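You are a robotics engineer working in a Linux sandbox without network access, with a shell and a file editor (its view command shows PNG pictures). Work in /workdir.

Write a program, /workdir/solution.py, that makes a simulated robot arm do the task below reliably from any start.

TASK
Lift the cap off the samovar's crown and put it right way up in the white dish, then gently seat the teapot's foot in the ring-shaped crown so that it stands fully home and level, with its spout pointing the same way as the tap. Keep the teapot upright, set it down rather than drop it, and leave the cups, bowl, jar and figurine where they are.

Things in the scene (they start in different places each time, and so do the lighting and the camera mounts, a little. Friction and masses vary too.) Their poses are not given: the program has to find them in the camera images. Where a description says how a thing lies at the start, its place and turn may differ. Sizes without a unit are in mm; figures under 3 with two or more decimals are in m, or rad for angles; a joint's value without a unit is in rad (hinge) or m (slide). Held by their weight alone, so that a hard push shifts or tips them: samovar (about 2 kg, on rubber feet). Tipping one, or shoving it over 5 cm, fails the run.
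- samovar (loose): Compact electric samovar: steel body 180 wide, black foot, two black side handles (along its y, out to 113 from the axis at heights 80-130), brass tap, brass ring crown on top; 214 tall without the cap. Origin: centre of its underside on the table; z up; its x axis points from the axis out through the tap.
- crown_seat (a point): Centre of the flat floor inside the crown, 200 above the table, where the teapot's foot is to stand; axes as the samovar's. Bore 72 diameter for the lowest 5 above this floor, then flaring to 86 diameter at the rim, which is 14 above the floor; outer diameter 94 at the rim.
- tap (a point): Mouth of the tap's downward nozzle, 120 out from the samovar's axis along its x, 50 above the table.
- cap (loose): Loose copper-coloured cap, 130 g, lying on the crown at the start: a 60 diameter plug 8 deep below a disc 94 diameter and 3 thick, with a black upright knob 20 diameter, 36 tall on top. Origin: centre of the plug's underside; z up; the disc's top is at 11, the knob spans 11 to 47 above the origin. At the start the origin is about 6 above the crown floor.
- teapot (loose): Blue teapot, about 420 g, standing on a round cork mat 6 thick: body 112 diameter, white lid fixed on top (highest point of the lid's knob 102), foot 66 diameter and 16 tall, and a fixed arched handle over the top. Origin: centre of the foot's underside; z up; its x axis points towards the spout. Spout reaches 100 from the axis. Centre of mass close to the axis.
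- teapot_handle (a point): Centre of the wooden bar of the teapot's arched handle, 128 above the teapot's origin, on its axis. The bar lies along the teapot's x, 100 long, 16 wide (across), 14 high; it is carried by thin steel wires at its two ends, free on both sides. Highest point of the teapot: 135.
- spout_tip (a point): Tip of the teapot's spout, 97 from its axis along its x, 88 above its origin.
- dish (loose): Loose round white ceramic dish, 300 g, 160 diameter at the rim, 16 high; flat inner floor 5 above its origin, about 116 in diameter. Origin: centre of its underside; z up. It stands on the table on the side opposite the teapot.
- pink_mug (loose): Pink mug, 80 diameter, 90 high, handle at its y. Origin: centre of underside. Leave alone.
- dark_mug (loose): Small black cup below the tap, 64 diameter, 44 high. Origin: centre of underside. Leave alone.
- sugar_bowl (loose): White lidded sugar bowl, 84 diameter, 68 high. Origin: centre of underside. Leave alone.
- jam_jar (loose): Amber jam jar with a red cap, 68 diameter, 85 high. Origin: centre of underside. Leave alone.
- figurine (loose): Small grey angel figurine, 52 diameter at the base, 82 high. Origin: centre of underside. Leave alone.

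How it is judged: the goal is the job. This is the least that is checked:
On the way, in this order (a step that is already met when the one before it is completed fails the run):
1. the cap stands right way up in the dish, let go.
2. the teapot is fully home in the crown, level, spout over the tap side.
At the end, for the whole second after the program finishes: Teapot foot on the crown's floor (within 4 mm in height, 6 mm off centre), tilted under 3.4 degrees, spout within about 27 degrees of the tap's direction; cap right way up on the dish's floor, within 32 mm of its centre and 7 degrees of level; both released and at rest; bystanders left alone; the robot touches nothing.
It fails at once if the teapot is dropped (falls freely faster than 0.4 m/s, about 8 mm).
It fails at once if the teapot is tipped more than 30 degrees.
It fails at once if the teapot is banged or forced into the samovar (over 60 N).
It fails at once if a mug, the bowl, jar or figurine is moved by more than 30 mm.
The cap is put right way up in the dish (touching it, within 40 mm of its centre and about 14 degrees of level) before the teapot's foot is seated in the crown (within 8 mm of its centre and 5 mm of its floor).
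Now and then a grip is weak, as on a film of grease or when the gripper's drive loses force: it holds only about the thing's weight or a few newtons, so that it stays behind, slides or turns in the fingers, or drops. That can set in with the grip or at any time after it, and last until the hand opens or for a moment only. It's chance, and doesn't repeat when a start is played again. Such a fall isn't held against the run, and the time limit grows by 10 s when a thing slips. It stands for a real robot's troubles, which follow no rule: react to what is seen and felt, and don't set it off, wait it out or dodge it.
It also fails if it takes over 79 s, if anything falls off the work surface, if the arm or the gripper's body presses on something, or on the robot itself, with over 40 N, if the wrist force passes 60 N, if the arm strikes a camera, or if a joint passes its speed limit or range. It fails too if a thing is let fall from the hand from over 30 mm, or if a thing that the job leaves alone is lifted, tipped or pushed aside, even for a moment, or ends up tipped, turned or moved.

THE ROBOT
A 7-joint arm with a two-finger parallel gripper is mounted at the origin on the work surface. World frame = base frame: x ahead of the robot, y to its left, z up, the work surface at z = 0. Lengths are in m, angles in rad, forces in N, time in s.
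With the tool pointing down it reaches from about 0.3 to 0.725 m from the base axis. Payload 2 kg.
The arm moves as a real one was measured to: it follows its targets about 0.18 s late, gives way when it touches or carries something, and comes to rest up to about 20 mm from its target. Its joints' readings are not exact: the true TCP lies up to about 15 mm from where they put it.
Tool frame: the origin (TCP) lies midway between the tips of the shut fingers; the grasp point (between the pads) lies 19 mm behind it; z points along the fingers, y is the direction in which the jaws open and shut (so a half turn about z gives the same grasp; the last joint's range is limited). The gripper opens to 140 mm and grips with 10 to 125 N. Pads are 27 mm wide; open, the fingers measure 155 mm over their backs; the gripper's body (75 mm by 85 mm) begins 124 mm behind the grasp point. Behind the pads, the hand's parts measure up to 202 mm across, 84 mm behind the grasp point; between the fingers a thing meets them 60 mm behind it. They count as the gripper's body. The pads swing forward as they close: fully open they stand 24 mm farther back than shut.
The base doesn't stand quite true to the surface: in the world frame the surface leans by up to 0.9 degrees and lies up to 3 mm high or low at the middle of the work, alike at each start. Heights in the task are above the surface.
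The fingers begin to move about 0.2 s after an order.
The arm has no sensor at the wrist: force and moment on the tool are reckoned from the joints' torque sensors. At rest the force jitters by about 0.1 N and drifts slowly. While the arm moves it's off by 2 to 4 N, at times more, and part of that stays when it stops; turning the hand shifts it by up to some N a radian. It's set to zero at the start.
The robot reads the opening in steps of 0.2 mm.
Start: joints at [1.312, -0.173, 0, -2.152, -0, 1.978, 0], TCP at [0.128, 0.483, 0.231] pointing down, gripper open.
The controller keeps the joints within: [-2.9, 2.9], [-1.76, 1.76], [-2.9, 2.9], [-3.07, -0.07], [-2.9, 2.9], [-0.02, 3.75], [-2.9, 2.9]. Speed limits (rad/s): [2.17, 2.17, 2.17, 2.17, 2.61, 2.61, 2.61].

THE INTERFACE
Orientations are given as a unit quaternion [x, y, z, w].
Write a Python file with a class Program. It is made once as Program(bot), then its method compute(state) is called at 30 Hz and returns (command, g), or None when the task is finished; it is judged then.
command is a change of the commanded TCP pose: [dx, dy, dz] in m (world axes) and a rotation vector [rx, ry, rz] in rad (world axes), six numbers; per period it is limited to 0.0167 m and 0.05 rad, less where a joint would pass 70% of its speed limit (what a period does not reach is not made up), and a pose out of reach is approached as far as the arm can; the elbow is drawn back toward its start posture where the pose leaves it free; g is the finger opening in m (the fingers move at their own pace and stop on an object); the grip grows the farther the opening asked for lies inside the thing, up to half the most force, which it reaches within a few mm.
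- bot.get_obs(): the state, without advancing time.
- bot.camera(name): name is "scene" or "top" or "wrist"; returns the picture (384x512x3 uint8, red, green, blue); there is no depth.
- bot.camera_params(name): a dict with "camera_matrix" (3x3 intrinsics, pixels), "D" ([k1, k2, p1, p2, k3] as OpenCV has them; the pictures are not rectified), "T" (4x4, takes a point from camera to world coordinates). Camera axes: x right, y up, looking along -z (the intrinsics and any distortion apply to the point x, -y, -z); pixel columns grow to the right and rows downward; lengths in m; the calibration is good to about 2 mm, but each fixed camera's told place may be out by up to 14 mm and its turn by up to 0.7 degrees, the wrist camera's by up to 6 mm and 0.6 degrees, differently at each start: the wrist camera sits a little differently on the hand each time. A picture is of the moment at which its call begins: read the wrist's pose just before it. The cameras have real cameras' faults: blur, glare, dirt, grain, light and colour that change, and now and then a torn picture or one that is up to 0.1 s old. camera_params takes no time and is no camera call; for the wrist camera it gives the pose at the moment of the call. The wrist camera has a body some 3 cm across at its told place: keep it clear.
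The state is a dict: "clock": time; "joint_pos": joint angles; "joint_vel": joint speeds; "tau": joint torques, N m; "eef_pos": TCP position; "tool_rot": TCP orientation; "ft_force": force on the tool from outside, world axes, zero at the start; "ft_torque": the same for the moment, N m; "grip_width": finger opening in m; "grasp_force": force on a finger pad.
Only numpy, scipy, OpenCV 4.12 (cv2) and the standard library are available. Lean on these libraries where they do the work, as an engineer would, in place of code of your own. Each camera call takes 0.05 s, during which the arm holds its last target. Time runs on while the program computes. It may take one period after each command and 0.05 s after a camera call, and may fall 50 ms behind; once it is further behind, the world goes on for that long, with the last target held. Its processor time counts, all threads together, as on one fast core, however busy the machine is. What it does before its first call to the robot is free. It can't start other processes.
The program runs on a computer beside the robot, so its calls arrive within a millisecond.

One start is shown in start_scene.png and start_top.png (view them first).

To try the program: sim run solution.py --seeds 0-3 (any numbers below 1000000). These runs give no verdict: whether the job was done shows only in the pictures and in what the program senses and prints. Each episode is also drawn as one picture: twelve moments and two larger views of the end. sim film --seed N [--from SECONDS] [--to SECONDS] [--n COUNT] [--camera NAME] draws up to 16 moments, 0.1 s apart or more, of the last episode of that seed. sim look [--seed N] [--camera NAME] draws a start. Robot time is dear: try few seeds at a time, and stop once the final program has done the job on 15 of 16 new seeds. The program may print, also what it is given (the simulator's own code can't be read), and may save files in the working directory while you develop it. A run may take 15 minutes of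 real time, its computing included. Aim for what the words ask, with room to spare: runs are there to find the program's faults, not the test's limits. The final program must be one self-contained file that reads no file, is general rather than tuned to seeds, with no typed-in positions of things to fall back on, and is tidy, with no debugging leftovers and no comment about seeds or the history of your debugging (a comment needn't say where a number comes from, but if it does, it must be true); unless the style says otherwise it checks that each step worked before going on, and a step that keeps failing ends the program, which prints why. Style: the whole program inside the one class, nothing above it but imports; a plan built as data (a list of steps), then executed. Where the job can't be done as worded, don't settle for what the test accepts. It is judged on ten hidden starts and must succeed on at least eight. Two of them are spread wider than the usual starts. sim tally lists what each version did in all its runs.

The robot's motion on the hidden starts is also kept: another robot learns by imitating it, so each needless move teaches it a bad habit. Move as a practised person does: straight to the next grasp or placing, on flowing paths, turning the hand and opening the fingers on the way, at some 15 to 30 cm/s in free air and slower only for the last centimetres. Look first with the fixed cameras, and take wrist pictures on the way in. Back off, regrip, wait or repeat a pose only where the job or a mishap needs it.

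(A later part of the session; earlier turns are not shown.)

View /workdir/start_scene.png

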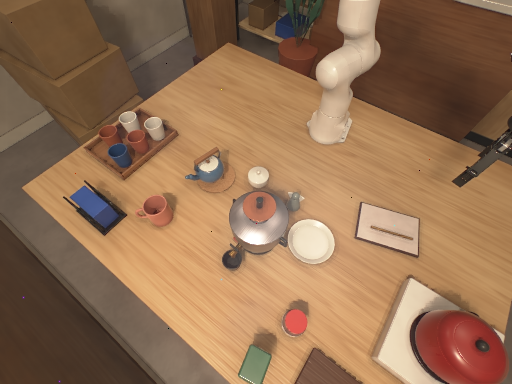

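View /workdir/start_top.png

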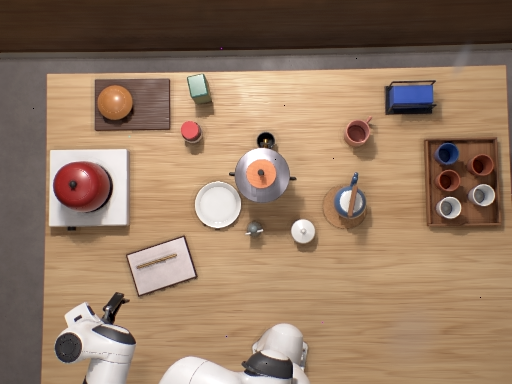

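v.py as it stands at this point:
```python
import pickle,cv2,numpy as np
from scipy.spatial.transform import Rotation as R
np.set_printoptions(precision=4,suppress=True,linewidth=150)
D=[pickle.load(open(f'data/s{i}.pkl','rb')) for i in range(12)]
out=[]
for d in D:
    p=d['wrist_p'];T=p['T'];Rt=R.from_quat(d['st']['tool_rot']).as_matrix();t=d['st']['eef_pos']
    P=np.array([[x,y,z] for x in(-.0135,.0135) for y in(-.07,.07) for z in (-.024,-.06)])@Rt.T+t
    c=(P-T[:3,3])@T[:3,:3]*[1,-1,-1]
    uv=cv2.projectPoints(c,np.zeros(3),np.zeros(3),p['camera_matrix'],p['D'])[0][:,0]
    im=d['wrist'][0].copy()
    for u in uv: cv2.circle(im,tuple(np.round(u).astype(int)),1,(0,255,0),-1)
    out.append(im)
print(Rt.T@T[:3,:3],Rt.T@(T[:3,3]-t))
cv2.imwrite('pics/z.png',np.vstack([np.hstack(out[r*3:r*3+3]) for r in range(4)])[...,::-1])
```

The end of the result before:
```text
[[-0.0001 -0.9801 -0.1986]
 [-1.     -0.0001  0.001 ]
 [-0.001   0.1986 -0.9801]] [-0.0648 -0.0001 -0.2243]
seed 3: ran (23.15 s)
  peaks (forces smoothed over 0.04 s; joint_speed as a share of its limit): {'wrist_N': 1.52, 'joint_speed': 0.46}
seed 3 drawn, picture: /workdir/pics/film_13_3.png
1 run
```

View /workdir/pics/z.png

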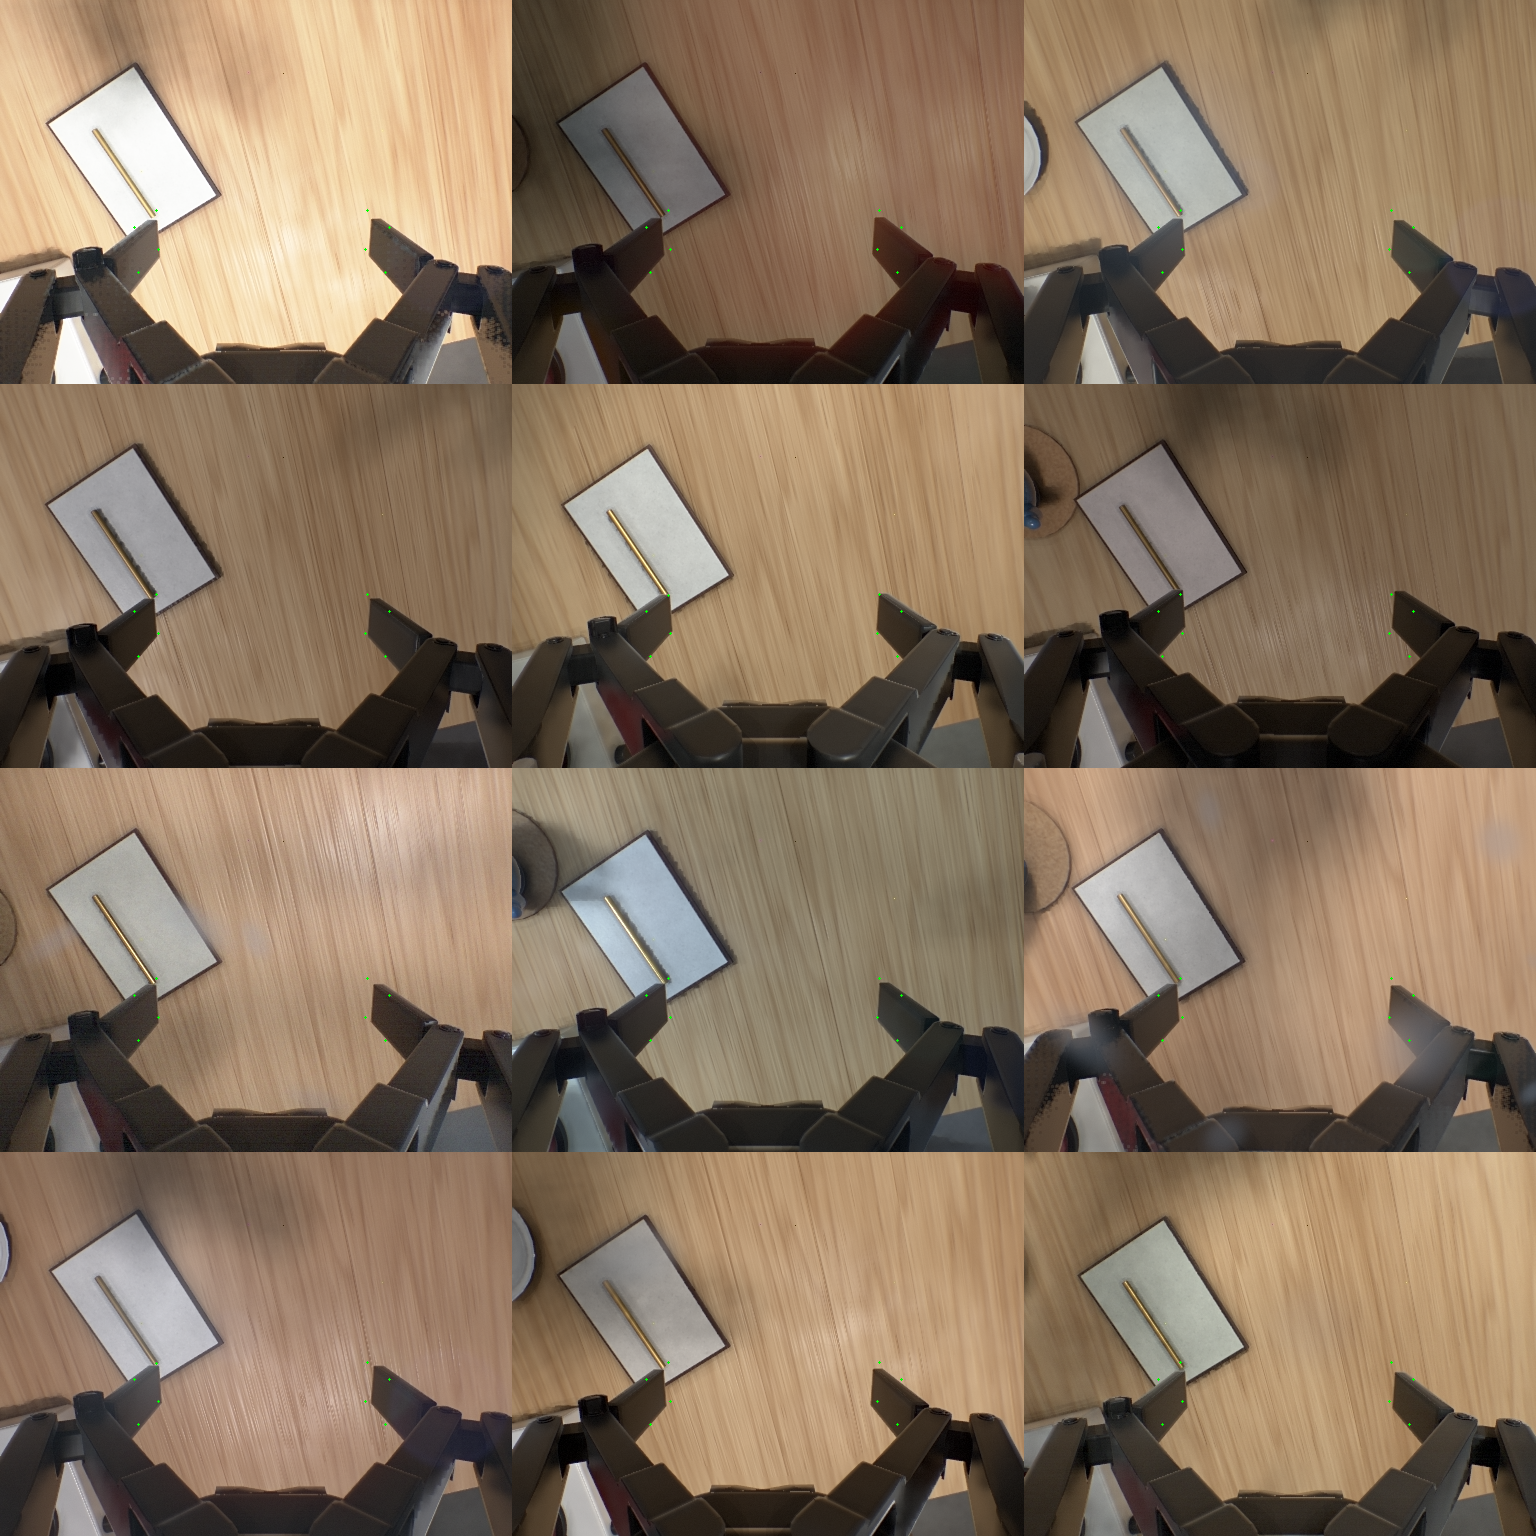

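```bash
cd /workdir; cat > v.py <<'E'
import pickle,cv2,numpy as np
from scipy.spatial.transform import Rotation as R
np.set_printoptions(precision=1,suppress=True,linewidth=190,floatmode='fixed',sign=' ')
log,ims=pickle.load(open('data/sysid.pkl','rb'))
p0=log[0][0]['eef_pos'];R0=R.from_quat(log[0][0]['tool_rot'])
for st,c,g in log[::6]:
    print('%.2f'%st['clock'],c[:3]*1e3,(st['eef_pos']-p0-c[:3])*1e3,np.degrees((R.from_quat(st['tool_rot'])*(R.from_rotvec(c[3:])*R0).inv()).as_rotvec()),st['ft_force'],'%.1f %.1f q7 %.2f'%(g*1e3,st['grip_width']*1e3,st['joint_pos'][6]))
cv2.imwrite('pics/z.png',np.vstack([np.hstack([ims[i][2] for i in r]) for r in ((0,1),(-2,-1))])[...,::-1])
E
python3 v.py
```

View /workdir/pics/z.png

```text
0.00 [ 0.3 -0.2  0.3] [-0.3  0.2 -0.3] [ 0.0  0.0  0.1] [ 0.0  0.0  0.0] 60.0 140.0 q7 0.00
0.20 [14.8 -9.9 11.8] [-14.6   9.8 -11.8] [ 0.0  0.0  2.2] [-1.0 -0.0  0.5] 60.0 140.0 q7 0.00
0.40 [ 44.6 -29.7  35.6] [-33.5  26.1 -33.4] [ 0.2  0.1  5.4] [-1.8  0.2 -2.7] 60.0 92.7 q7 0.00
0.60 [ 81.2 -54.2  65.0] [-40.6  32.6 -43.7] [ 0.2  0.5  7.0] [-1.6 -0.3 -4.0] 60.0 60.0 q7 0.00
0.80 [116.5 -77.7  93.2] [-38.3  30.9 -39.5] [ 0.6  0.6  7.0] [ 0.2 -0.8 -1.9] 60.0 60.0 q7 0.01
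1.00 [142.1 -94.7 113.7] [-28.6  23.1 -29.5] [ 1.0  0.5  5.6] [-0.4 -1.6 -2.4] 60.0 60.0 q7 0.02
1.20 [ 150.0 -100.0  120.0] [-10.6  10.9 -14.6] [ 1.1  0.5  2.8] [-1.9 -2.2 -2.6] 60.0 60.0 q7 0.03
1.40 [ 150.0 -100.0  120.0] [-1.5  4.8 -6.1] [ 1.3  0.5  1.3] [ 1.0 -1.3 -1.3] 60.0 60.0 q7 0.03
1.60 [ 150.0 -100.0  120.0] [-1.9  4.9 -5.9] [ 1.3  0.5  1.1] [-0.2 -1.6 -1.9] 60.0 60.0 q7 0.04
1.80 [ 150.0 -100.0  120.0] [-2.0  5.0 -5.8] [ 1.2  0.4  1.1] [-0.7 -1.5 -2.3] 60.0 60.0 q7 0.04
2.00 [ 150.0 -100.0  120.0] [-1.5  4.5 -5.6] [ 1.1  0.2  1.0] [-0.0 -2.1 -2.6] 60.0 60.0 q7 0.04
2.20 [ 150.2 -100.3  120.0] [-1.2  4.5 -5.5] [ 1.1  0.1  1.0] [-0.7 -1.7 -3.4] 60.0 60.0 q7 0.04
2.45 [ 159.0 -114.3  120.0] [-9.2 17.7 -5.4] [ 1.0  0.0  2.8] [-0.9 -1.2 -3.9] 60.0 60.0 q7 0.04
2.65 [ 178.9 -145.8  120.0] [-20.3  40.2  -5.8] [ 0.8  0.2  5.5] [-2.4 -0.8 -2.5] 60.0 60.0 q7 0.04
2.85 [ 207.0 -190.2  120.0] [-25.6  58.7  -4.3] [ 0.5  0.3  7.5] [ 0.0  0.8 -0.9] 60.0 60.0 q7 0.04
3.05 [ 240.3 -242.9  120.0] [-27.5  66.3  -2.7] [ 0.4  0.2  8.7] [-0.9 -0.1 -0.8] 60.0 60.0 q7 0.04
3.25 [ 276.0 -299.5  120.0] [-29.2  67.6  -1.8] [ 0.6  0.1  9.3] [-0.4 -2.7 -2.8] 60.0 60.0 q7 0.04
3.45 [ 311.2 -355.3  120.0] [-31.4  64.1  -2.8] [ 0.6  0.1  9.1] [ 1.3 -0.7 -1.9] 60.0 60.0 q7 0.04
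3.65 [ 343.1 -405.8  120.0] [-38.8  55.5  -4.9] [ 1.0  0.3  8.3] [-0.8 -2.5 -0.0] 60.0 60.0 q7 0.04
3.85 [ 368.8 -446.4  120.0] [-38.6  44.5  -3.9] [ 1.1  0.1  6.7] [-2.0 -1.5 -2.3] 60.0 60.0 q7 0.04
4.05 [ 385.3 -472.5  120.0] [-29.4  27.4  -4.3] [ 0.3 -0.1  4.5] [-1.6 -2.4 -1.7] 60.0 60.0 q7 0.04
4.25 [ 390.0 -480.0  120.0] [-15.5   6.9  -5.4] [-0.4 -0.0  1.6] [ 0.2 -2.2 -1.7] 60.0 60.0 q7 0.04
4.45 [ 390.0 -480.0  120.0] [-6.7 -2.5 -6.1] [-0.5  0.0  0.0] [-1.7 -2.6 -0.6] 60.0 60.0 q7 0.04
4.65 [ 390.0 -480.0  120.0] [-5.3 -1.4 -5.3] [-0.5 -0.1 -0.0] [-1.8 -1.5 -1.1] 60.0 60.0 q7 0.04
4.85 [ 390.0 -480.0  120.0] [-5.3 -0.7 -4.4] [-0.6 -0.2 -0.1] [-1.8 -1.3 -1.0] 60.0 60.0 q7 0.04
5.05 [ 390.0 -480.0  120.0] [-5.4 -0.9 -4.0] [-0.6 -0.2 -0.3] [-1.4 -1.8 -2.1] 60.0 60.0 q7 0.04
5.25 [ 390.4 -480.0  120.0] [-5.8 -0.9 -4.1] [-0.6 -0.2 -0.4] [-1.1 -1.3 -2.5] 40.0 60.0 q7 0.04
5.50 [ 395.0 -480.0  120.0] [-10.2  -0.7  -4.2] [-0.6 -0.2 -0.6] [-0.8 -2.1 -2.7] 40.0 60.0 q7 0.04
5.70 [ 395.0 -480.0  120.0] [-7.1 -0.6 -4.2] [-0.6 -0.2 -0.8] [ 0.5 -2.1 -1.6] 40.0 40.0 q7 0.04
5.90 [ 395.0 -480.0  120.0] [-5.8 -0.7 -4.9] [-0.7 -0.1 -0.9] [ 0.6 -2.5 -1.8] 40.0 40.0 q7 0.04
6.10 [ 395.0 -480.0  120.0] [-5.6 -0.7 -4.7] [-0.7 -0.2 -0.9] [ 0.6 -1.9 -1.9] 40.0 40.0 q7 0.04
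6.30 [ 395.0 -480.0  120.0] [-5.7 -0.8 -4.4] [-0.7 -0.2 -0.9] [ 0.7 -2.1 -1.1] 40.0 40.0 q7 0.04
6.50 [ 395.4 -480.0  120.0] [-6.0 -0.8 -4.3] [-0.8 -0.2 -0.9] [ 0.7 -1.6 -1.2] 40.0 40.0 q7 0.04
6.75 [ 400.0 -480.0  120.0] [-10.3  -0.8  -4.3] [-0.8 -0.2 -0.9] [ 0.3 -1.5 -0.7] 40.0 40.0 q7 0.04
6.95 [ 400.0 -480.0  120.0] [-6.9 -0.8 -4.2] [-0.8 -0.3 -0.9] [-1.7 -2.4 -1.8] 40.0 40.0 q7 0.04
7.15 [ 400.0 -480.0  120.0] [-5.4 -0.9 -4.9] [-0.8 -0.2 -0.9] [-1.3 -3.7 -1.4] 40.0 40.0 q7 0.03
7.35 [ 400.0 -480.0  120.0] [-5.2 -0.9 -4.7] [-0.8 -0.2 -0.9] [-1.5 -3.7 -1.5] 40.0 40.0 q7 0.03
7.55 [ 400.0 -480.0  120.0] [-5.2 -1.0 -4.6] [-0.8 -0.2 -1.0] [-1.5 -3.7 -1.9] 40.0 40.0 q7 0.03
7.75 [ 400.4 -480.0  120.0] [-5.6 -1.0 -4.5] [-0.8 -0.2 -1.0] [-1.3 -3.6 -1.6] 40.0 40.0 q7 0.03
8.00 [ 405.0 -480.0  120.0] [-9.8 -1.0 -4.3] [-0.8 -0.3 -1.0] [-1.9 -3.1 -2.1] 40.0 40.0 q7 0.03
8.20 [ 405.0 -480.0  120.0] [-6.4 -0.9 -4.3] [-0.8 -0.3 -1.0] [-1.2 -4.0 -2.7] 40.0 40.0 q7 0.03
8.40 [ 405.0 -480.0  120.0] [-5.0 -1.0 -5.0] [-0.9 -0.3 -1.0] [-0.6 -3.9 -2.1] 40.0 40.0 q7 0.03
8.60 [ 405.0 -480.0  120.0] [-4.7 -1.1 -4.8] [-0.9 -0.3 -1.0] [-0.8 -3.1 -2.8] 40.0 40.0 q7 0.03
8.80 [ 405.0 -480.0  120.0] [-4.7 -1.1 -4.6] [-0.9 -0.3 -1.0] [-1.0 -2.6 -2.7] 40.0 40.0 q7 0.03
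9.00 [ 405.0 -479.6  120.0] [-4.7 -1.5 -4.6] [-0.9 -0.3 -1.0] [-0.7 -2.6 -2.8] 40.0 40.0 q7 0.03
9.25 [ 405.0 -475.0  120.0] [-4.7 -5.5 -4.6] [-0.9 -0.3 -0.9] [-1.1 -3.2 -1.9] 40.0 40.0 q7 0.03
9.45 [ 405.0 -475.0  120.0] [-4.7 -1.6 -4.5] [-0.9 -0.3 -0.6] [-1.2 -3.2 -2.3] 40.0 40.0 q7 0.03
9.65 [ 405.0 -475.0  120.0] [-4.7 -1.0 -4.5] [-0.9 -0.3 -0.5] [ 0.0 -3.4 -1.9] 40.0 40.0 q7 0.03
9.85 [ 405.0 -475.0  120.0] [-4.7 -1.5 -4.5] [-0.9 -0.3 -0.6] [-0.0 -3.0 -1.5] 40.0 40.0 q7 0.03
10.05 [ 405.0 -475.0  120.0] [-4.7 -1.5 -4.5] [-0.9 -0.3 -0.6] [-0.0 -2.9 -1.3] 40.0 40.0 q7 0.03
10.25 [ 405.0 -474.6  120.0] [-4.7 -1.8 -4.5] [-0.9 -0.3 -0.6] [-0.1 -3.1 -1.5] 40.0 40.0 q7 0.03
10.50 [ 405.0 -470.0  120.0] [-4.7 -5.8 -4.5] [-0.9 -0.3 -0.6] [-0.7 -3.5 -0.5] 40.0 40.0 q7 0.03
10.70 [ 405.0 -470.0  120.0] [-4.8 -2.0 -4.5] [-0.8 -0.3 -0.2] [ 0.4 -3.8 -2.7] 40.0 40.0 q7 0.03
10.90 [ 405.0 -470.0  120.0] [-4.8 -1.3 -4.5] [-0.9 -0.3 -0.1] [ 0.3 -3.8 -2.0] 40.0 40.0 q7 0.03
11.10 [ 405.0 -470.0  120.0] [-4.8 -1.8 -4.5] [-0.9 -0.3 -0.2] [ 0.6 -3.5 -2.2] 40.0 40.0 q7 0.03
11.30 [ 405.0 -470.0  120.0] [-4.8 -1.9 -4.5] [-0.9 -0.3 -0.2] [ 0.5 -3.5 -2.4] 40.0 40.0 q7 0.03
11.50 [ 405.0 -469.6  120.0] [-4.8 -2.2 -4.5] [-0.9 -0.3 -0.2] [ 0.2 -3.2 -2.6] 40.0 40.0 q7 0.03
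11.75 [ 405.0 -465.0  120.0] [-4.8 -6.2 -4.5] [-0.8 -0.3 -0.2] [ 0.2 -3.7 -2.9] 40.0 40.0 q7 0.03
11.95 [ 405.0 -465.0  120.0] [-4.9 -2.5 -4.6] [-0.8 -0.3  0.2] [ 1.3 -2.3 -2.7] 40.0 40.0 q7 0.03
12.15 [ 405.0 -465.0  120.0] [-4.8 -1.8 -4.6] [-0.8 -0.3  0.3] [ 0.3 -3.1 -2.6] 40.0 40.0 q7 0.03
12.35 [ 405.0 -465.0  120.0] [-4.8 -2.2 -4.6] [-0.8 -0.3  0.2] [ 0.4 -3.1 -2.4] 40.0 40.0 q7 0.03
12.55 [ 405.0 -465.0  120.0] [-4.8 -2.2 -4.6] [-0.8 -0.3  0.2] [ 0.1 -3.1 -2.3] 40.0 40.0 q7 0.03
12.75 [ 405.0 -465.0  119.6] [-4.8 -2.2 -4.2] [-0.8 -0.3  0.2] [ 0.2 -3.3 -2.4] 40.0 40.0 q7 0.03
13.00 [ 405.0 -465.0  115.0] [-4.8 -2.2  0.2] [-0.8 -0.3  0.2] [-0.2 -3.1 -2.6] 40.0 40.0 q7 0.03
13.20 [ 405.0 -465.0  115.0] [-4.8 -2.2 -2.0] [-0.9 -0.1  0.2] [ 0.1 -2.6 -1.6] 40.0 40.0 q7 0.03
13.40 [ 405.0 -465.0  115.0] [-4.8 -2.2 -3.0] [-0.9  0.0  0.2] [ 0.0 -2.5 -2.3] 40.0 40.0 q7 0.03
13.60 [ 405.0 -465.0  115.0] [-4.8 -2.2 -3.0] [-0.9  0.0  0.2] [ 0.1 -2.3 -2.3] 40.0 40.0 q7 0.03
13.80 [ 405.0 -465.0  115.0] [-4.8 -2.2 -3.0] [-0.9  0.0  0.2] [-0.2 -2.3 -2.1] 40.0 40.0 q7 0.03
14.00 [ 405.0 -465.0  114.6] [-4.8 -2.2 -2.6] [-0.9  0.0  0.2] [-0.0 -2.2 -1.9] 40.0 40.0 q7 0.03
14.25 [ 405.0 -465.0  110.0] [-4.8 -2.2  1.9] [-0.9  0.1  0.2] [-0.2 -1.9 -2.1] 40.0 40.0 q7 0.03
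14.45 [ 405.0 -465.0  110.0] [-4.7 -2.2  0.1] [-0.9  0.3  0.2] [ 0.1 -3.2 -2.1] 40.0 40.0 q7 0.03
14.65 [ 405.0 -465.0  110.0] [-4.7 -2.2 -0.8] [-0.9  0.4  0.2] [-1.7 -2.3 -2.0] 40.0 40.0 q7 0.03
14.85 [ 405.0 -465.0  110.0] [-4.7 -2.2 -0.8] [-0.9  0.4  0.2] [-1.9 -2.2 -1.9] 40.0 40.0 q7 0.03
15.05 [ 405.0 -465.0  110.0] [-4.7 -2.2 -0.8] [-0.9  0.4  0.2] [-2.1 -2.4 -2.0] 40.0 40.0 q7 0.03
15.25 [ 405.0 -465.0  109.6] [-4.7 -2.2 -0.5] [-0.9  0.4  0.2] [-2.0 -2.2 -1.8] 40.0 40.0 q7 0.03
15.50 [ 405.0 -465.0  105.0] [-4.5 -2.2  4.1] [-0.9  0.3  0.2] [-1.6 -2.0 -2.1] 40.0 40.0 q7 0.03
15.70 [ 405.0 -465.0  105.0] [-3.6 -2.1  1.6] [-0.9  0.3  0.2] [ 1.2 -2.2 -1.0] 40.0 40.0 q7 0.03
15.90 [ 405.0 -465.0  105.0] [-3.5 -2.2  0.4] [-0.9  0.4  0.2] [ 1.4 -2.9 -0.1] 40.0 40.0 q7 0.03
16.10 [ 405.0 -465.0  105.0] [-3.4 -2.2  0.4] [-0.9  0.4  0.2] [ 1.8 -2.9 -0.1] 40.0 40.0 q7 0.03
16.30 [ 405.0 -465.0  105.0] [-3.4 -2.2  0.4] [-0.9  0.4  0.2] [ 1.7 -3.1  0.1] 40.0 40.0 q7 0.03
16.50 [ 405.0 -465.2  105.0] [-3.4 -2.0  0.4] [-0.9  0.4  0.3] [ 1.5 -3.1  0.1] 20.0 40.0 q7 0.03
16.75 [ 403.1 -474.4  105.0] [-1.5  6.8  0.4] [-0.9  0.4  4.4] [ 0.4 -3.0 -0.6] 20.0 40.0 q7 0.03
16.95 [ 399.0 -495.1  105.0] [ 2.5 19.7 -0.0] [-0.8  0.5 10.7] [-0.4 -0.5 -1.6] 20.0 20.1 q7 0.07
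17.15 [ 393.1 -524.3  105.0] [ 7.1 29.9 -1.6] [-0.8  0.8 15.2] [ 0.2 -1.2 -1.5] 20.0 20.1 q7 0.19
17.35 [ 386.2 -559.0  105.0] [10.2 35.5 -2.9] [-0.6  1.0 18.2] [-0.5 -0.8 -0.9] 20.0 20.1 q7 0.36
17.55 [ 378.8 -596.2  105.0] [10.5 37.9 -2.4] [-0.4  1.1 19.7] [ 0.3 -1.9 -1.6] 20.0 20.1 q7 0.56
17.75 [ 371.4 -633.0  105.0] [ 9.4 37.8 -1.9] [-0.2  1.0 19.7] [-0.7 -1.5 -1.2] 20.0 20.1 q7 0.78
17.95 [ 364.8 -666.2  105.0] [ 7.2 34.9 -1.9] [-0.1  1.0 18.1] [-1.2 -2.8 -2.7] 20.0 20.1 q7 1.00
18.15 [ 359.4 -692.9  105.0] [ 2.8 29.5 -1.8] [-0.0  0.8 15.1] [-0.2 -3.0 -2.1] 20.0 20.1 q7 1.21
18.35 [ 356.0 -710.1  105.0] [-2.6 21.5 -1.8] [-0.0  0.7 10.6] [-1.0 -2.6 -1.4] 20.0 20.1 q7 1.37
18.55 [ 355.0 -715.0  105.0] [-7.4 10.2 -3.0] [-0.0  0.7  4.7] [-1.6 -1.6 -1.6] 20.0 20.1 q7 1.48
18.75 [ 355.0 -715.0  105.0] [-9.3  4.5 -4.4] [-0.0  0.7  1.7] [-2.5 -1.5 -2.0] 20.0 20.1 q7 1.52
18.95 [ 355.0 -715.0  105.0] [-9.1  4.2 -4.4] [-0.1  0.7  1.3] [-1.8 -1.0 -2.0] 20.0 20.1 q7 1.53
19.15 [ 355.0 -715.0  105.0] [-9.1  4.1 -4.2] [-0.1  0.7  1.2] [-2.2 -1.3 -1.9] 20.0 20.1 q7 1.53
19.35 [ 355.0 -715.0  105.0] [-9.2  3.9 -4.1] [-0.1  0.7  1.2] [-2.4 -1.6 -1.1] 20.0 20.1 q7 1.53
19.55 [ 355.0 -715.0  104.7] [-9.2  3.7 -3.8] [-0.2  0.8  1.3] [-2.3 -2.0 -1.4] 60.0 20.1 q7 1.53
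19.80 [ 355.0 -715.0   93.2] [-9.2  3.5  7.6] [-0.2  0.8  6.4] [-2.6 -1.3 -1.7] 60.0 20.1 q7 1.54
20.00 [ 355.0 -715.0   69.4] [-5.8  1.5 26.1] [-0.3  0.7 12.6] [-2.9 -1.7  1.0] 60.0 59.9 q7 1.63
20.20 [ 355.0 -715.0   40.0] [-2.7  0.1 33.5] [-0.3  0.8 16.0] [-3.6 -3.7 -0.4] 60.0 60.0 q7 1.81
20.40 [ 355.0 -715.0   11.8] [-2.1 -0.2 30.9] [-0.2  1.0 16.0] [-1.7 -1.5 -1.2] 60.0 60.0 q7 2.05
20.60 [ 355.0 -715.0   -8.7] [-2.9 -0.0 21.9] [-0.2  1.2 12.6] [-2.5 -2.5 -1.1] 60.0 60.0 q7 2.28
20.80 [ 355.0 -715.0  -15.0] [-4.2  0.3  6.6] [-0.2  1.3  5.8] [-2.3 -1.3 -2.5] 60.0 60.0 q7 2.45
21.00 [ 355.0 -715.0  -15.0] [-5.6  0.5 -1.6] [-0.2  1.4  2.0] [-1.9 -1.0 -1.5] 60.0 60.0 q7 2.52
21.20 [ 355.0 -715.0  -15.0] [-5.6  0.0 -1.6] [-0.3  1.4  1.4] [-2.4 -1.2 -0.5] 60.0 60.0 q7 2.53
21.40 [ 355.0 -715.0  -15.0] [-5.6 -0.1 -1.6] [-0.3  1.4  1.3] [-2.5 -1.9 -0.2] 60.0 60.0 q7 2.53
21.60 [ 355.0 -715.0  -15.0] [-5.6 -0.1 -1.6] [-0.3  1.4  1.3] [-2.6 -1.6 -0.1] 60.0 60.0 q7 2.53
```

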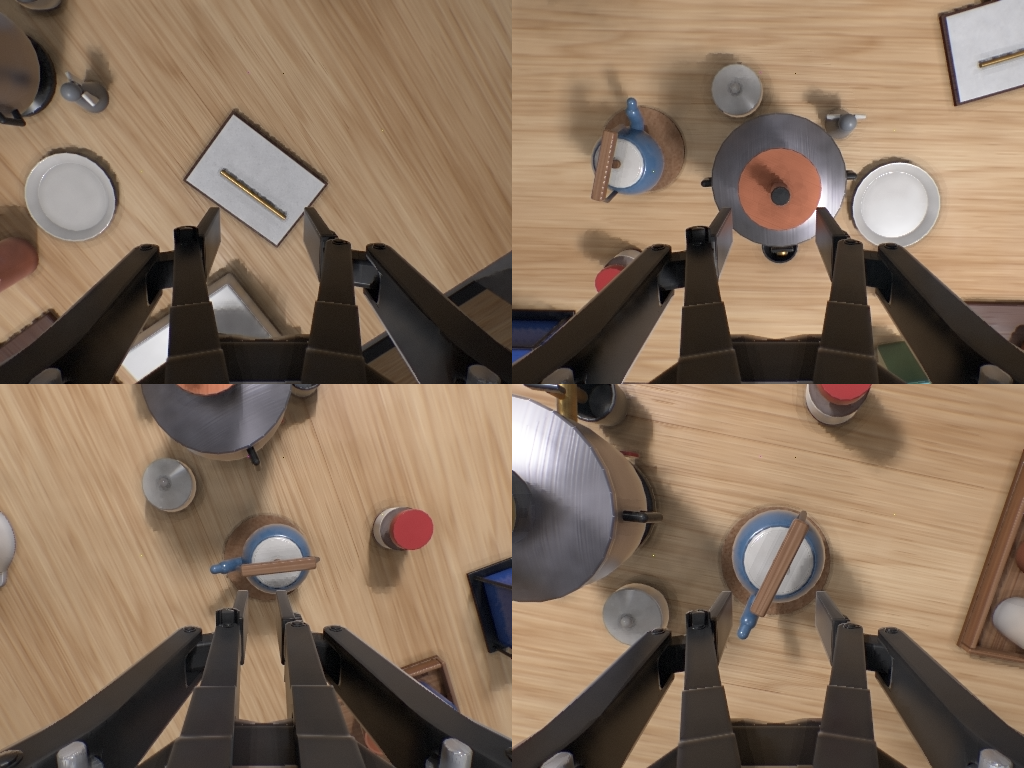

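```bash
cd /workdir; cat > v.py <<'E'
import pickle,cv2,numpy as np
log,ims=pickle.load(open('data/sysid.pkl','rb'))
D=[pickle.load(open(f'data/s{i}.pkl','rb')) for i in range(12)]
def z(im,x,y,w=150): return cv2.resize(im[y:y+w,x:x+w],(600,600),interpolation=cv2.INTER_CUBIC)
a=[z(ims[1][2],60,85,130),z(ims[-2][2],200,110,130),z(ims[-1][2],190,110),z(ims[1][2],185,105,170),z(D[4]['wrist'][0],80,190,110),z(D[4]['wrist'][0],350,190,110)]
cv2.imwrite('pics/z.png',np.vstack([np.hstack(a[:3]),np.hstack(a[3:])])[...,::-1])
E
python3 v.py
```

View /workdir/pics/z.png

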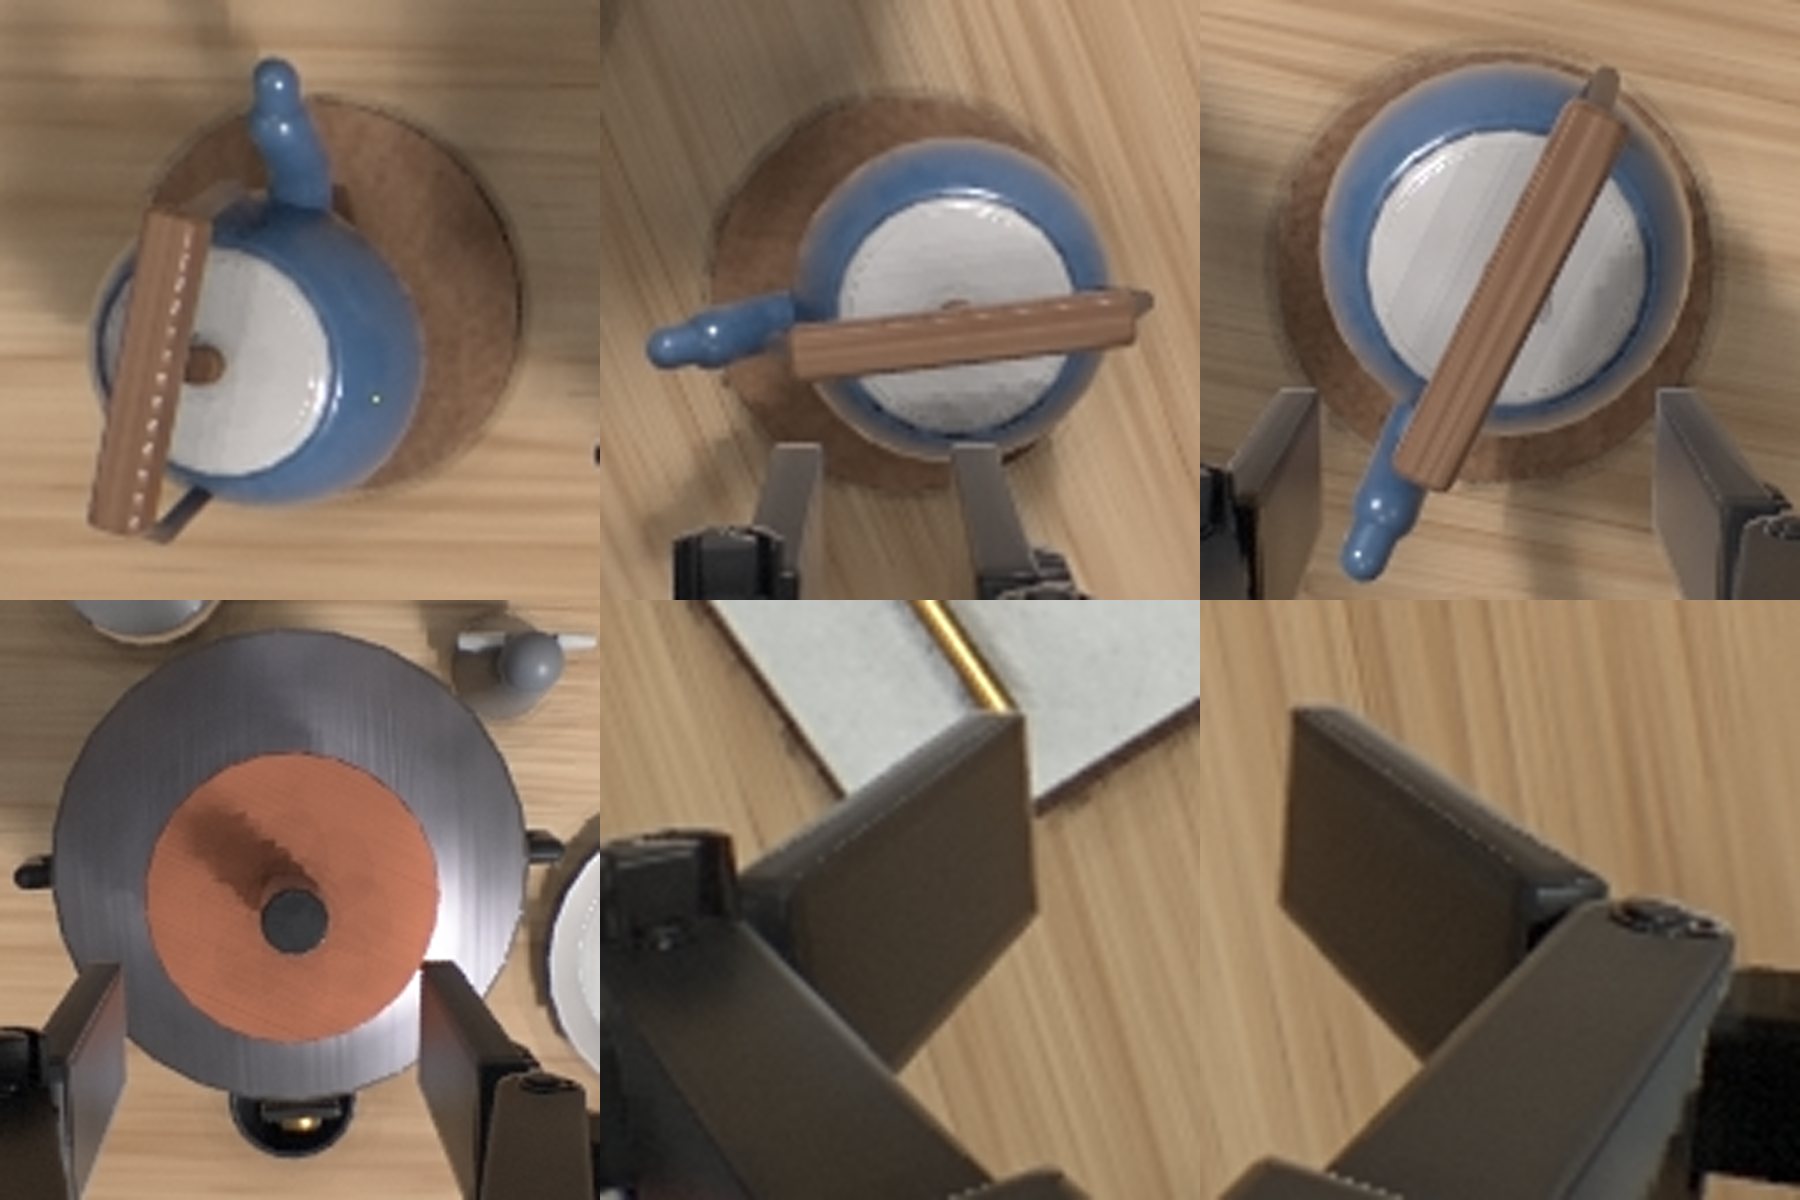

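```bash
cd /workdir; cat > per.py <<'E'
import cv2
import numpy as np
from scipy.optimize import least_squares
from scipy.spatial.transform import Rotation


class Program:
    CELL = 0.003
    XS = np.arange(0.12, 0.90, CELL)
    YS = np.arange(-0.62, 0.62, CELL)
    CIRCLES = {
        "samovar": [(0.090, 0.145)],
        "cap": [(0.047, 0.011), (0.010, 0.047)],
        "dish": [(0.080, 0.016)],
        "teapot": [(0.039, 0.082), (0.056, 0.050)],
    }

    @staticmethod
    def circle(radius, height):
        a = np.linspace(0, 2 * np.pi, int(np.clip(radius * 1300, 16, 72)), endpoint=False)
        c, s = np.cos(a), np.sin(a)
        return np.c_[radius * c, radius * s, height + 0 * a, -s, c, 0 * a]

    @staticmethod
    def line(a, b, count):
        along = np.subtract(b, a) / np.linalg.norm(np.subtract(b, a))
        return np.c_[np.linspace(a, b, count), np.tile(along, (count, 1))]

    @staticmethod
    def turned(points, yaw):
        return Rotation.from_rotvec([0, 0, yaw]).apply(points)

    @staticmethod
    def project(view, points):
        """Pixels of world points; much quicker than cv2.projectPoints, which also builds Jacobians."""
        c = (points - view["T"][:3, 3]) @ view["T"][:3, :3]
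        depth = np.maximum(-c[..., 2], 0.01)
        x, y = c[..., 0] / depth, -c[..., 1] / depth
        k1, k2, p1, p2, k3 = view["D"]
        r2 = np.minimum(x * x + y * y, 1.8)
        gain = 1 + r2 * (k1 + r2 * (k2 + r2 * k3)) + 2 * (p1 * y + p2 * x)
        K = view["camera_matrix"]
        return np.stack([K[0, 0] * (x * gain + p2 * r2) + K[0, 2],
                         K[1, 1] * (y * gain + p1 * r2) + K[1, 2]], -1)

    @staticmethod
    def sample(image, pixels):
        return cv2.remap(image, pixels.astype(np.float32), None, cv2.INTER_LINEAR)

    @staticmethod
    def opponent(rgb):
        """Log brightness, redness and blueness, in which exposure and light colour are mere offsets."""
        logs = cv2.log(cv2.GaussianBlur(rgb.astype(np.float32), (0, 0), 0.8) + 0.25 * float(rgb[::8, ::8].mean()) + 2)
        return cv2.transform(logs, np.array([[.33, .33, .33], [1.5, -1.5, 0], [-1.2, 0, 1.2]]))

    @staticmethod
    def edge_field(image):
        """Per pixel (cos, sin) of twice the gradient's direction, scaled to 1 on clear edges."""
        gx, gy = cv2.Sobel(image, -1, 1, 0), cv2.Sobel(image, -1, 0, 1)
        xx, yy, xy = (cv2.transform(p, np.ones((1, 3))) for p in (gx * gx, gy * gy, gx * gy))
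        power = xx + yy
        power += 8 * np.median(power[::4, ::4]) + 0.01
        return cv2.merge([(xx - yy) / power, 2 * xy / power])

    def plan_view(self, view, height):
        """The picture redrawn on the table grid as if everything lay at this height."""
        x, y = np.meshgrid(self.XS, self.YS, indexing="ij")
        return self.sample(view["image"], self.project(view, np.stack([x, y, height + 0 * x], -1)))

    def ring(self, inner, outer):
        n = int(outer / self.CELL) + 2
        v, u = np.mgrid[-n:n + 1, -n:n + 1] * self.CELL
        r = np.hypot(u, v)
        kernel = np.clip(np.minimum(r - inner, outer - r) / self.CELL + 0.5, 0, 1)
        return kernel / kernel.sum(), 2 * np.arctan2(v, u)

    def ring_mean(self, channel, inner, outer):
        return cv2.filter2D(channel, -1, self.ring(inner, outer)[0])

    def ring_edge(self, plan, radius):
        kernel, angle = self.ring(radius - 0.002, radius + 0.002)
        c, s = cv2.split(self.edge_field(plan))
        return cv2.filter2D(c, -1, kernel * np.cos(angle)) + cv2.filter2D(s, -1, kernel * np.sin(angle))

    def likeness(self, view, name, base):
        radius, height = self.CIRCLES[name][0]
        plan = self.plan_view(view, base + height)
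        light, red, blue = cv2.split(plan)
        mean = self.ring_mean
        if name == "cap":
            cues = [mean(red, .022, .043) - mean(red, .052, .064), mean(red, .022, .043) - mean(red, 0, .01)]
        elif name == "dish":
            cues = [mean(blue, a, b) - mean(blue, .085, .1) for a, b in ((0.0, .045), (.05, .076))]
        elif name == "teapot":
            cues = [mean(blue, .041, .052) - mean(blue, .064, .08), mean(light, .014, .035) - mean(light, .041, .052)]
        else:
            cues = [mean(blue, .06, .085) - mean(blue, .1, .12)]
        return self.ring_edge(plan, radius) + 0.6 * np.tanh(np.minimum.reduce(cues) / 0.15)
E
cat > t1.py <<'E'
import pickle,cv2,numpy as np,time
from per import Program
cv2.setNumThreads(1)
np.set_printoptions(precision=3,suppress=True,linewidth=190)
P=Program()
for i in range(12):
    d=pickle.load(open(f'data/s{i}.pkl','rb')); t=time.process_time()
    V=[dict(d[c+'_p'],image=P.opponent(d[c][0])) for c in ('top','scene')]
    for n,b in (('cap',.206),('samovar',0),('dish',0),('teapot',.006)):
        s=f'{i} {n:8}'
        for v in V:
            m=P.likeness(v,n,b); _,mx,_,(c,r)=cv2.minMaxLoc(m); cv2.circle(m,(c,r),15,-1,-1);_,m2,_,(c2,r2)=cv2.minMaxLoc(m)
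            s+=' | %.3f %6.3f  %.2f  2nd %.2f (%.2f %5.2f)'%(P.XS[r],P.YS[c],mx,m2,P.XS[r2],P.YS[c2])
        print(s)
    print(time.process_time()-t)
E
OMP_NUM_THREADS=1 python3 t1.py
```

```text
0 cap      | 0.549  0.070  1.35  2nd 0.80 (0.81  0.51) | 0.528  0.064  1.22  2nd 0.74 (0.55  0.61)
0 samovar  | 0.546  0.073  1.29  2nd 0.94 (0.58  0.37) | 0.525  0.064  1.26  2nd 0.87 (0.34  0.38)
0 dish     | 0.606  0.394  1.51  2nd 0.95 (0.86 -0.47) | 0.585  0.391  1.45  2nd 0.86 (0.28  0.37)
0 teapot   | 0.462 -0.248  1.15  2nd 1.09 (0.46 -0.08) | 0.447 -0.254  1.09  2nd 0.93 (0.47 -0.07)
0.31521862000000006
1 cap      | 0.603  0.025  1.53  2nd 0.80 (0.78  0.53) | 0.624  0.001  1.42  2nd 0.98 (0.57  0.59)
1 samovar  | 0.600  0.025  1.40  2nd 0.87 (0.83 -0.40) | 0.624  0.001  1.42  2nd 0.96 (0.90 -0.35)
1 dish     | 0.384 -0.332  1.50  2nd 1.15 (0.85 -0.43) | 0.411 -0.350  1.50  2nd 0.85 (0.87 -0.43)
1 teapot   | 0.513  0.349  1.14  2nd 1.07 (0.41  0.01) | 0.531  0.319  1.22  2nd 1.02 (0.47  0.00)
0.27887598999999996
2 cap      | 0.615 -0.002  1.50  2nd 0.90 (0.82  0.52) | 0.597  0.007  1.28  2nd 0.58 (0.61  0.61)
2 samovar  | 0.615  0.001  1.34  2nd 0.91 (0.90 -0.43) | 0.597  0.007  1.37  2nd 0.97 (0.35  0.38)
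2 dish     | 0.531  0.334  1.46  2nd 1.10 (0.88 -0.46) | 0.510  0.340  1.55  2nd 0.94 (0.29  0.39)
2 teapot   | 0.519 -0.209  1.18  2nd 1.11 (0.48 -0.56) | 0.507 -0.191  1.20  2nd 1.15 (0.44 -0.06)
0.25411407899999994
3 cap      | 0.501 -0.002  1.46  2nd 0.89 (0.81  0.49) | 0.507  0.019  1.11  2nd 0.80 (0.56  0.62)
3 samovar  | 0.504  0.001  1.33  2nd 0.99 (0.59 -0.61) | 0.504  0.016  1.38  2nd 0.95 (0.90 -0.36)
3 dish     | 0.561  0.214  1.43  2nd 1.01 (0.83 -0.48) | 0.564  0.232  1.51  2nd 0.92 (0.30  0.37)
3 teapot   | 0.486 -0.242  1.17  2nd 1.09 (0.46 -0.59) | 0.492 -0.221  1.09  2nd 0.92 (0.66  0.54)
0.26345821
4 cap      | 0.612 -0.077  1.50  2nd 0.96 (0.51  0.58) | 0.618 -0.083  1.37  2nd 0.82 (0.56  0.58)
4 samovar  | 0.609 -0.077  1.38  2nd 0.89 (0.82 -0.44) | 0.612 -0.083  1.43  2nd 0.95 (0.35  0.38)
4 dish     | 0.474 -0.329  1.47  2nd 1.12 (0.84 -0.46) | 0.483 -0.338  1.49  2nd 0.91 (0.28  0.37)
4 teapot   | 0.504  0.178  1.06  2nd 1.04 (0.44 -0.56) | 0.513  0.172  1.08  2nd 1.02 (0.84 -0.43)
0.24481200000000003
5 cap      | 0.579 -0.080  1.51  2nd 0.87 (0.80  0.51) | 0.585 -0.086  1.18  2nd 0.79 (0.56  0.59)
5 samovar  | 0.579 -0.080  1.38  2nd 0.93 (0.84 -0.44) | 0.582 -0.089  1.27  2nd 0.92 (0.90 -0.37)
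5 dish     | 0.408 -0.176  1.47  2nd 1.07 (0.85 -0.47) | 0.411 -0.188  1.03  2nd 0.80 (0.60 -0.60)
5 teapot   | 0.453 -0.563  1.16  2nd 1.11 (0.46  0.30) | 0.456  0.292  1.18  2nd 0.90 (0.48  0.53)
0.27005787000000026
6 cap      | 0.519 -0.092  1.47  2nd 0.80 (0.50  0.58) | 0.528 -0.080  1.29  2nd 0.65 (0.56  0.59)
6 samovar  | 0.516 -0.092  1.30  2nd 0.94 (0.85 -0.44) | 0.525 -0.086  1.28  2nd 0.90 (0.58 -0.30)
6 dish     | 0.486 -0.398  1.44  2nd 1.00 (0.61 -0.61) | 0.501 -0.383  1.47  2nd 0.90 (0.89 -0.44)
6 teapot   | 0.516  0.328  1.05  2nd 1.02 (0.83 -0.43) | 0.522  0.343  1.12  2nd 0.80 (0.86 -0.42)
0.26549255000000027
7 cap      | 0.594 -0.041  1.49  2nd 0.92 (0.57  0.59) | 0.582 -0.029  1.49  2nd 0.79 (0.61  0.59)
7 samovar  | 0.594 -0.041  1.39  2nd 0.92 (0.79 -0.45) | 0.579 -0.032  1.40  2nd 0.91 (0.35  0.38)
7 dish     | 0.450 -0.173  1.51  2nd 1.11 (0.88 -0.47) | 0.435 -0.161  1.06  2nd 0.93 (0.44  0.28)
7 teapot   | 0.459  0.283  1.15  2nd 1.11 (0.47 -0.57) | 0.318 -0.044  1.21  2nd 1.19 (0.44  0.29)
0.28247880999999975
8 cap      | 0.582  0.049  1.54  2nd 1.06 (0.55  0.57) | 0.600  0.556  0.85  2nd 0.84 (0.58  0.61)
8 samovar  | 0.579  0.049  1.41  2nd 1.05 (0.85 -0.44) | 0.588  0.055  1.29  2nd 0.94 (0.38  0.36)
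8 dish     | 0.456 -0.317  1.52  2nd 1.12 (0.60 -0.61) | 0.471 -0.311  1.37  2nd 0.89 (0.31  0.37)
8 teapot   | 0.465  0.268  1.20  2nd 1.13 (0.42 -0.07) | 0.477  0.271  1.20  2nd 0.87 (0.48 -0.56)
0.27228956999999987
9 cap      | 0.588  0.043  1.31  2nd 0.67 (0.53  0.61) | 0.564  0.043  1.22  2nd 0.91 (0.55  0.60)
9 samovar  | 0.588  0.043  1.11  2nd 0.90 (0.90 -0.43) | 0.564  0.043  1.45  2nd 0.96 (0.35  0.38)
9 dish     | 0.510  0.265  1.19  2nd 1.10 (0.88 -0.46) | 0.486  0.268  1.49  2nd 0.94 (0.54 -0.25)
9 teapot   | 0.552 -0.215  1.06  2nd 1.04 (0.47 -0.56) | 0.534 -0.212  1.23  2nd 1.21 (0.38 -0.05)
0.27540401999999986
10 cap      | 0.570 -0.041  1.51  2nd 0.89 (0.52  0.61) | 0.576 -0.038  1.30  2nd 0.77 (0.56  0.61)
10 samovar  | 0.570 -0.038  1.38  2nd 0.92 (0.84 -0.42) | 0.573 -0.038  1.42  2nd 0.93 (0.89 -0.35)
10 dish     | 0.471  0.277  1.51  2nd 1.06 (0.85 -0.45) | 0.474  0.277  1.53  2nd 0.90 (0.40 -0.35)
10 teapot   | 0.396 -0.050  1.14  2nd 1.12 (0.40 -0.30) | 0.408 -0.305  1.14  2nd 1.11 (0.43 -0.03)
0.2685233600000001
11 cap      | 0.537 -0.008  1.30  2nd 0.70 (0.50  0.58) | 0.549 -0.017  1.18  2nd 0.86 (0.55  0.62)
11 samovar  | 0.534 -0.008  1.09  2nd 0.86 (0.84 -0.44) | 0.549 -0.017  1.37  2nd 0.93 (0.35  0.36)
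11 dish     | 0.495  0.262  1.27  2nd 1.09 (0.84 -0.46) | 0.510  0.256  1.53  2nd 0.90 (0.29  0.36)
11 teapot   | 0.456 -0.350  1.03  2nd 0.84 (0.44 -0.57) | 0.471 -0.359  1.17  2nd 1.05 (0.84 -0.43)
0.29239181000000025
```

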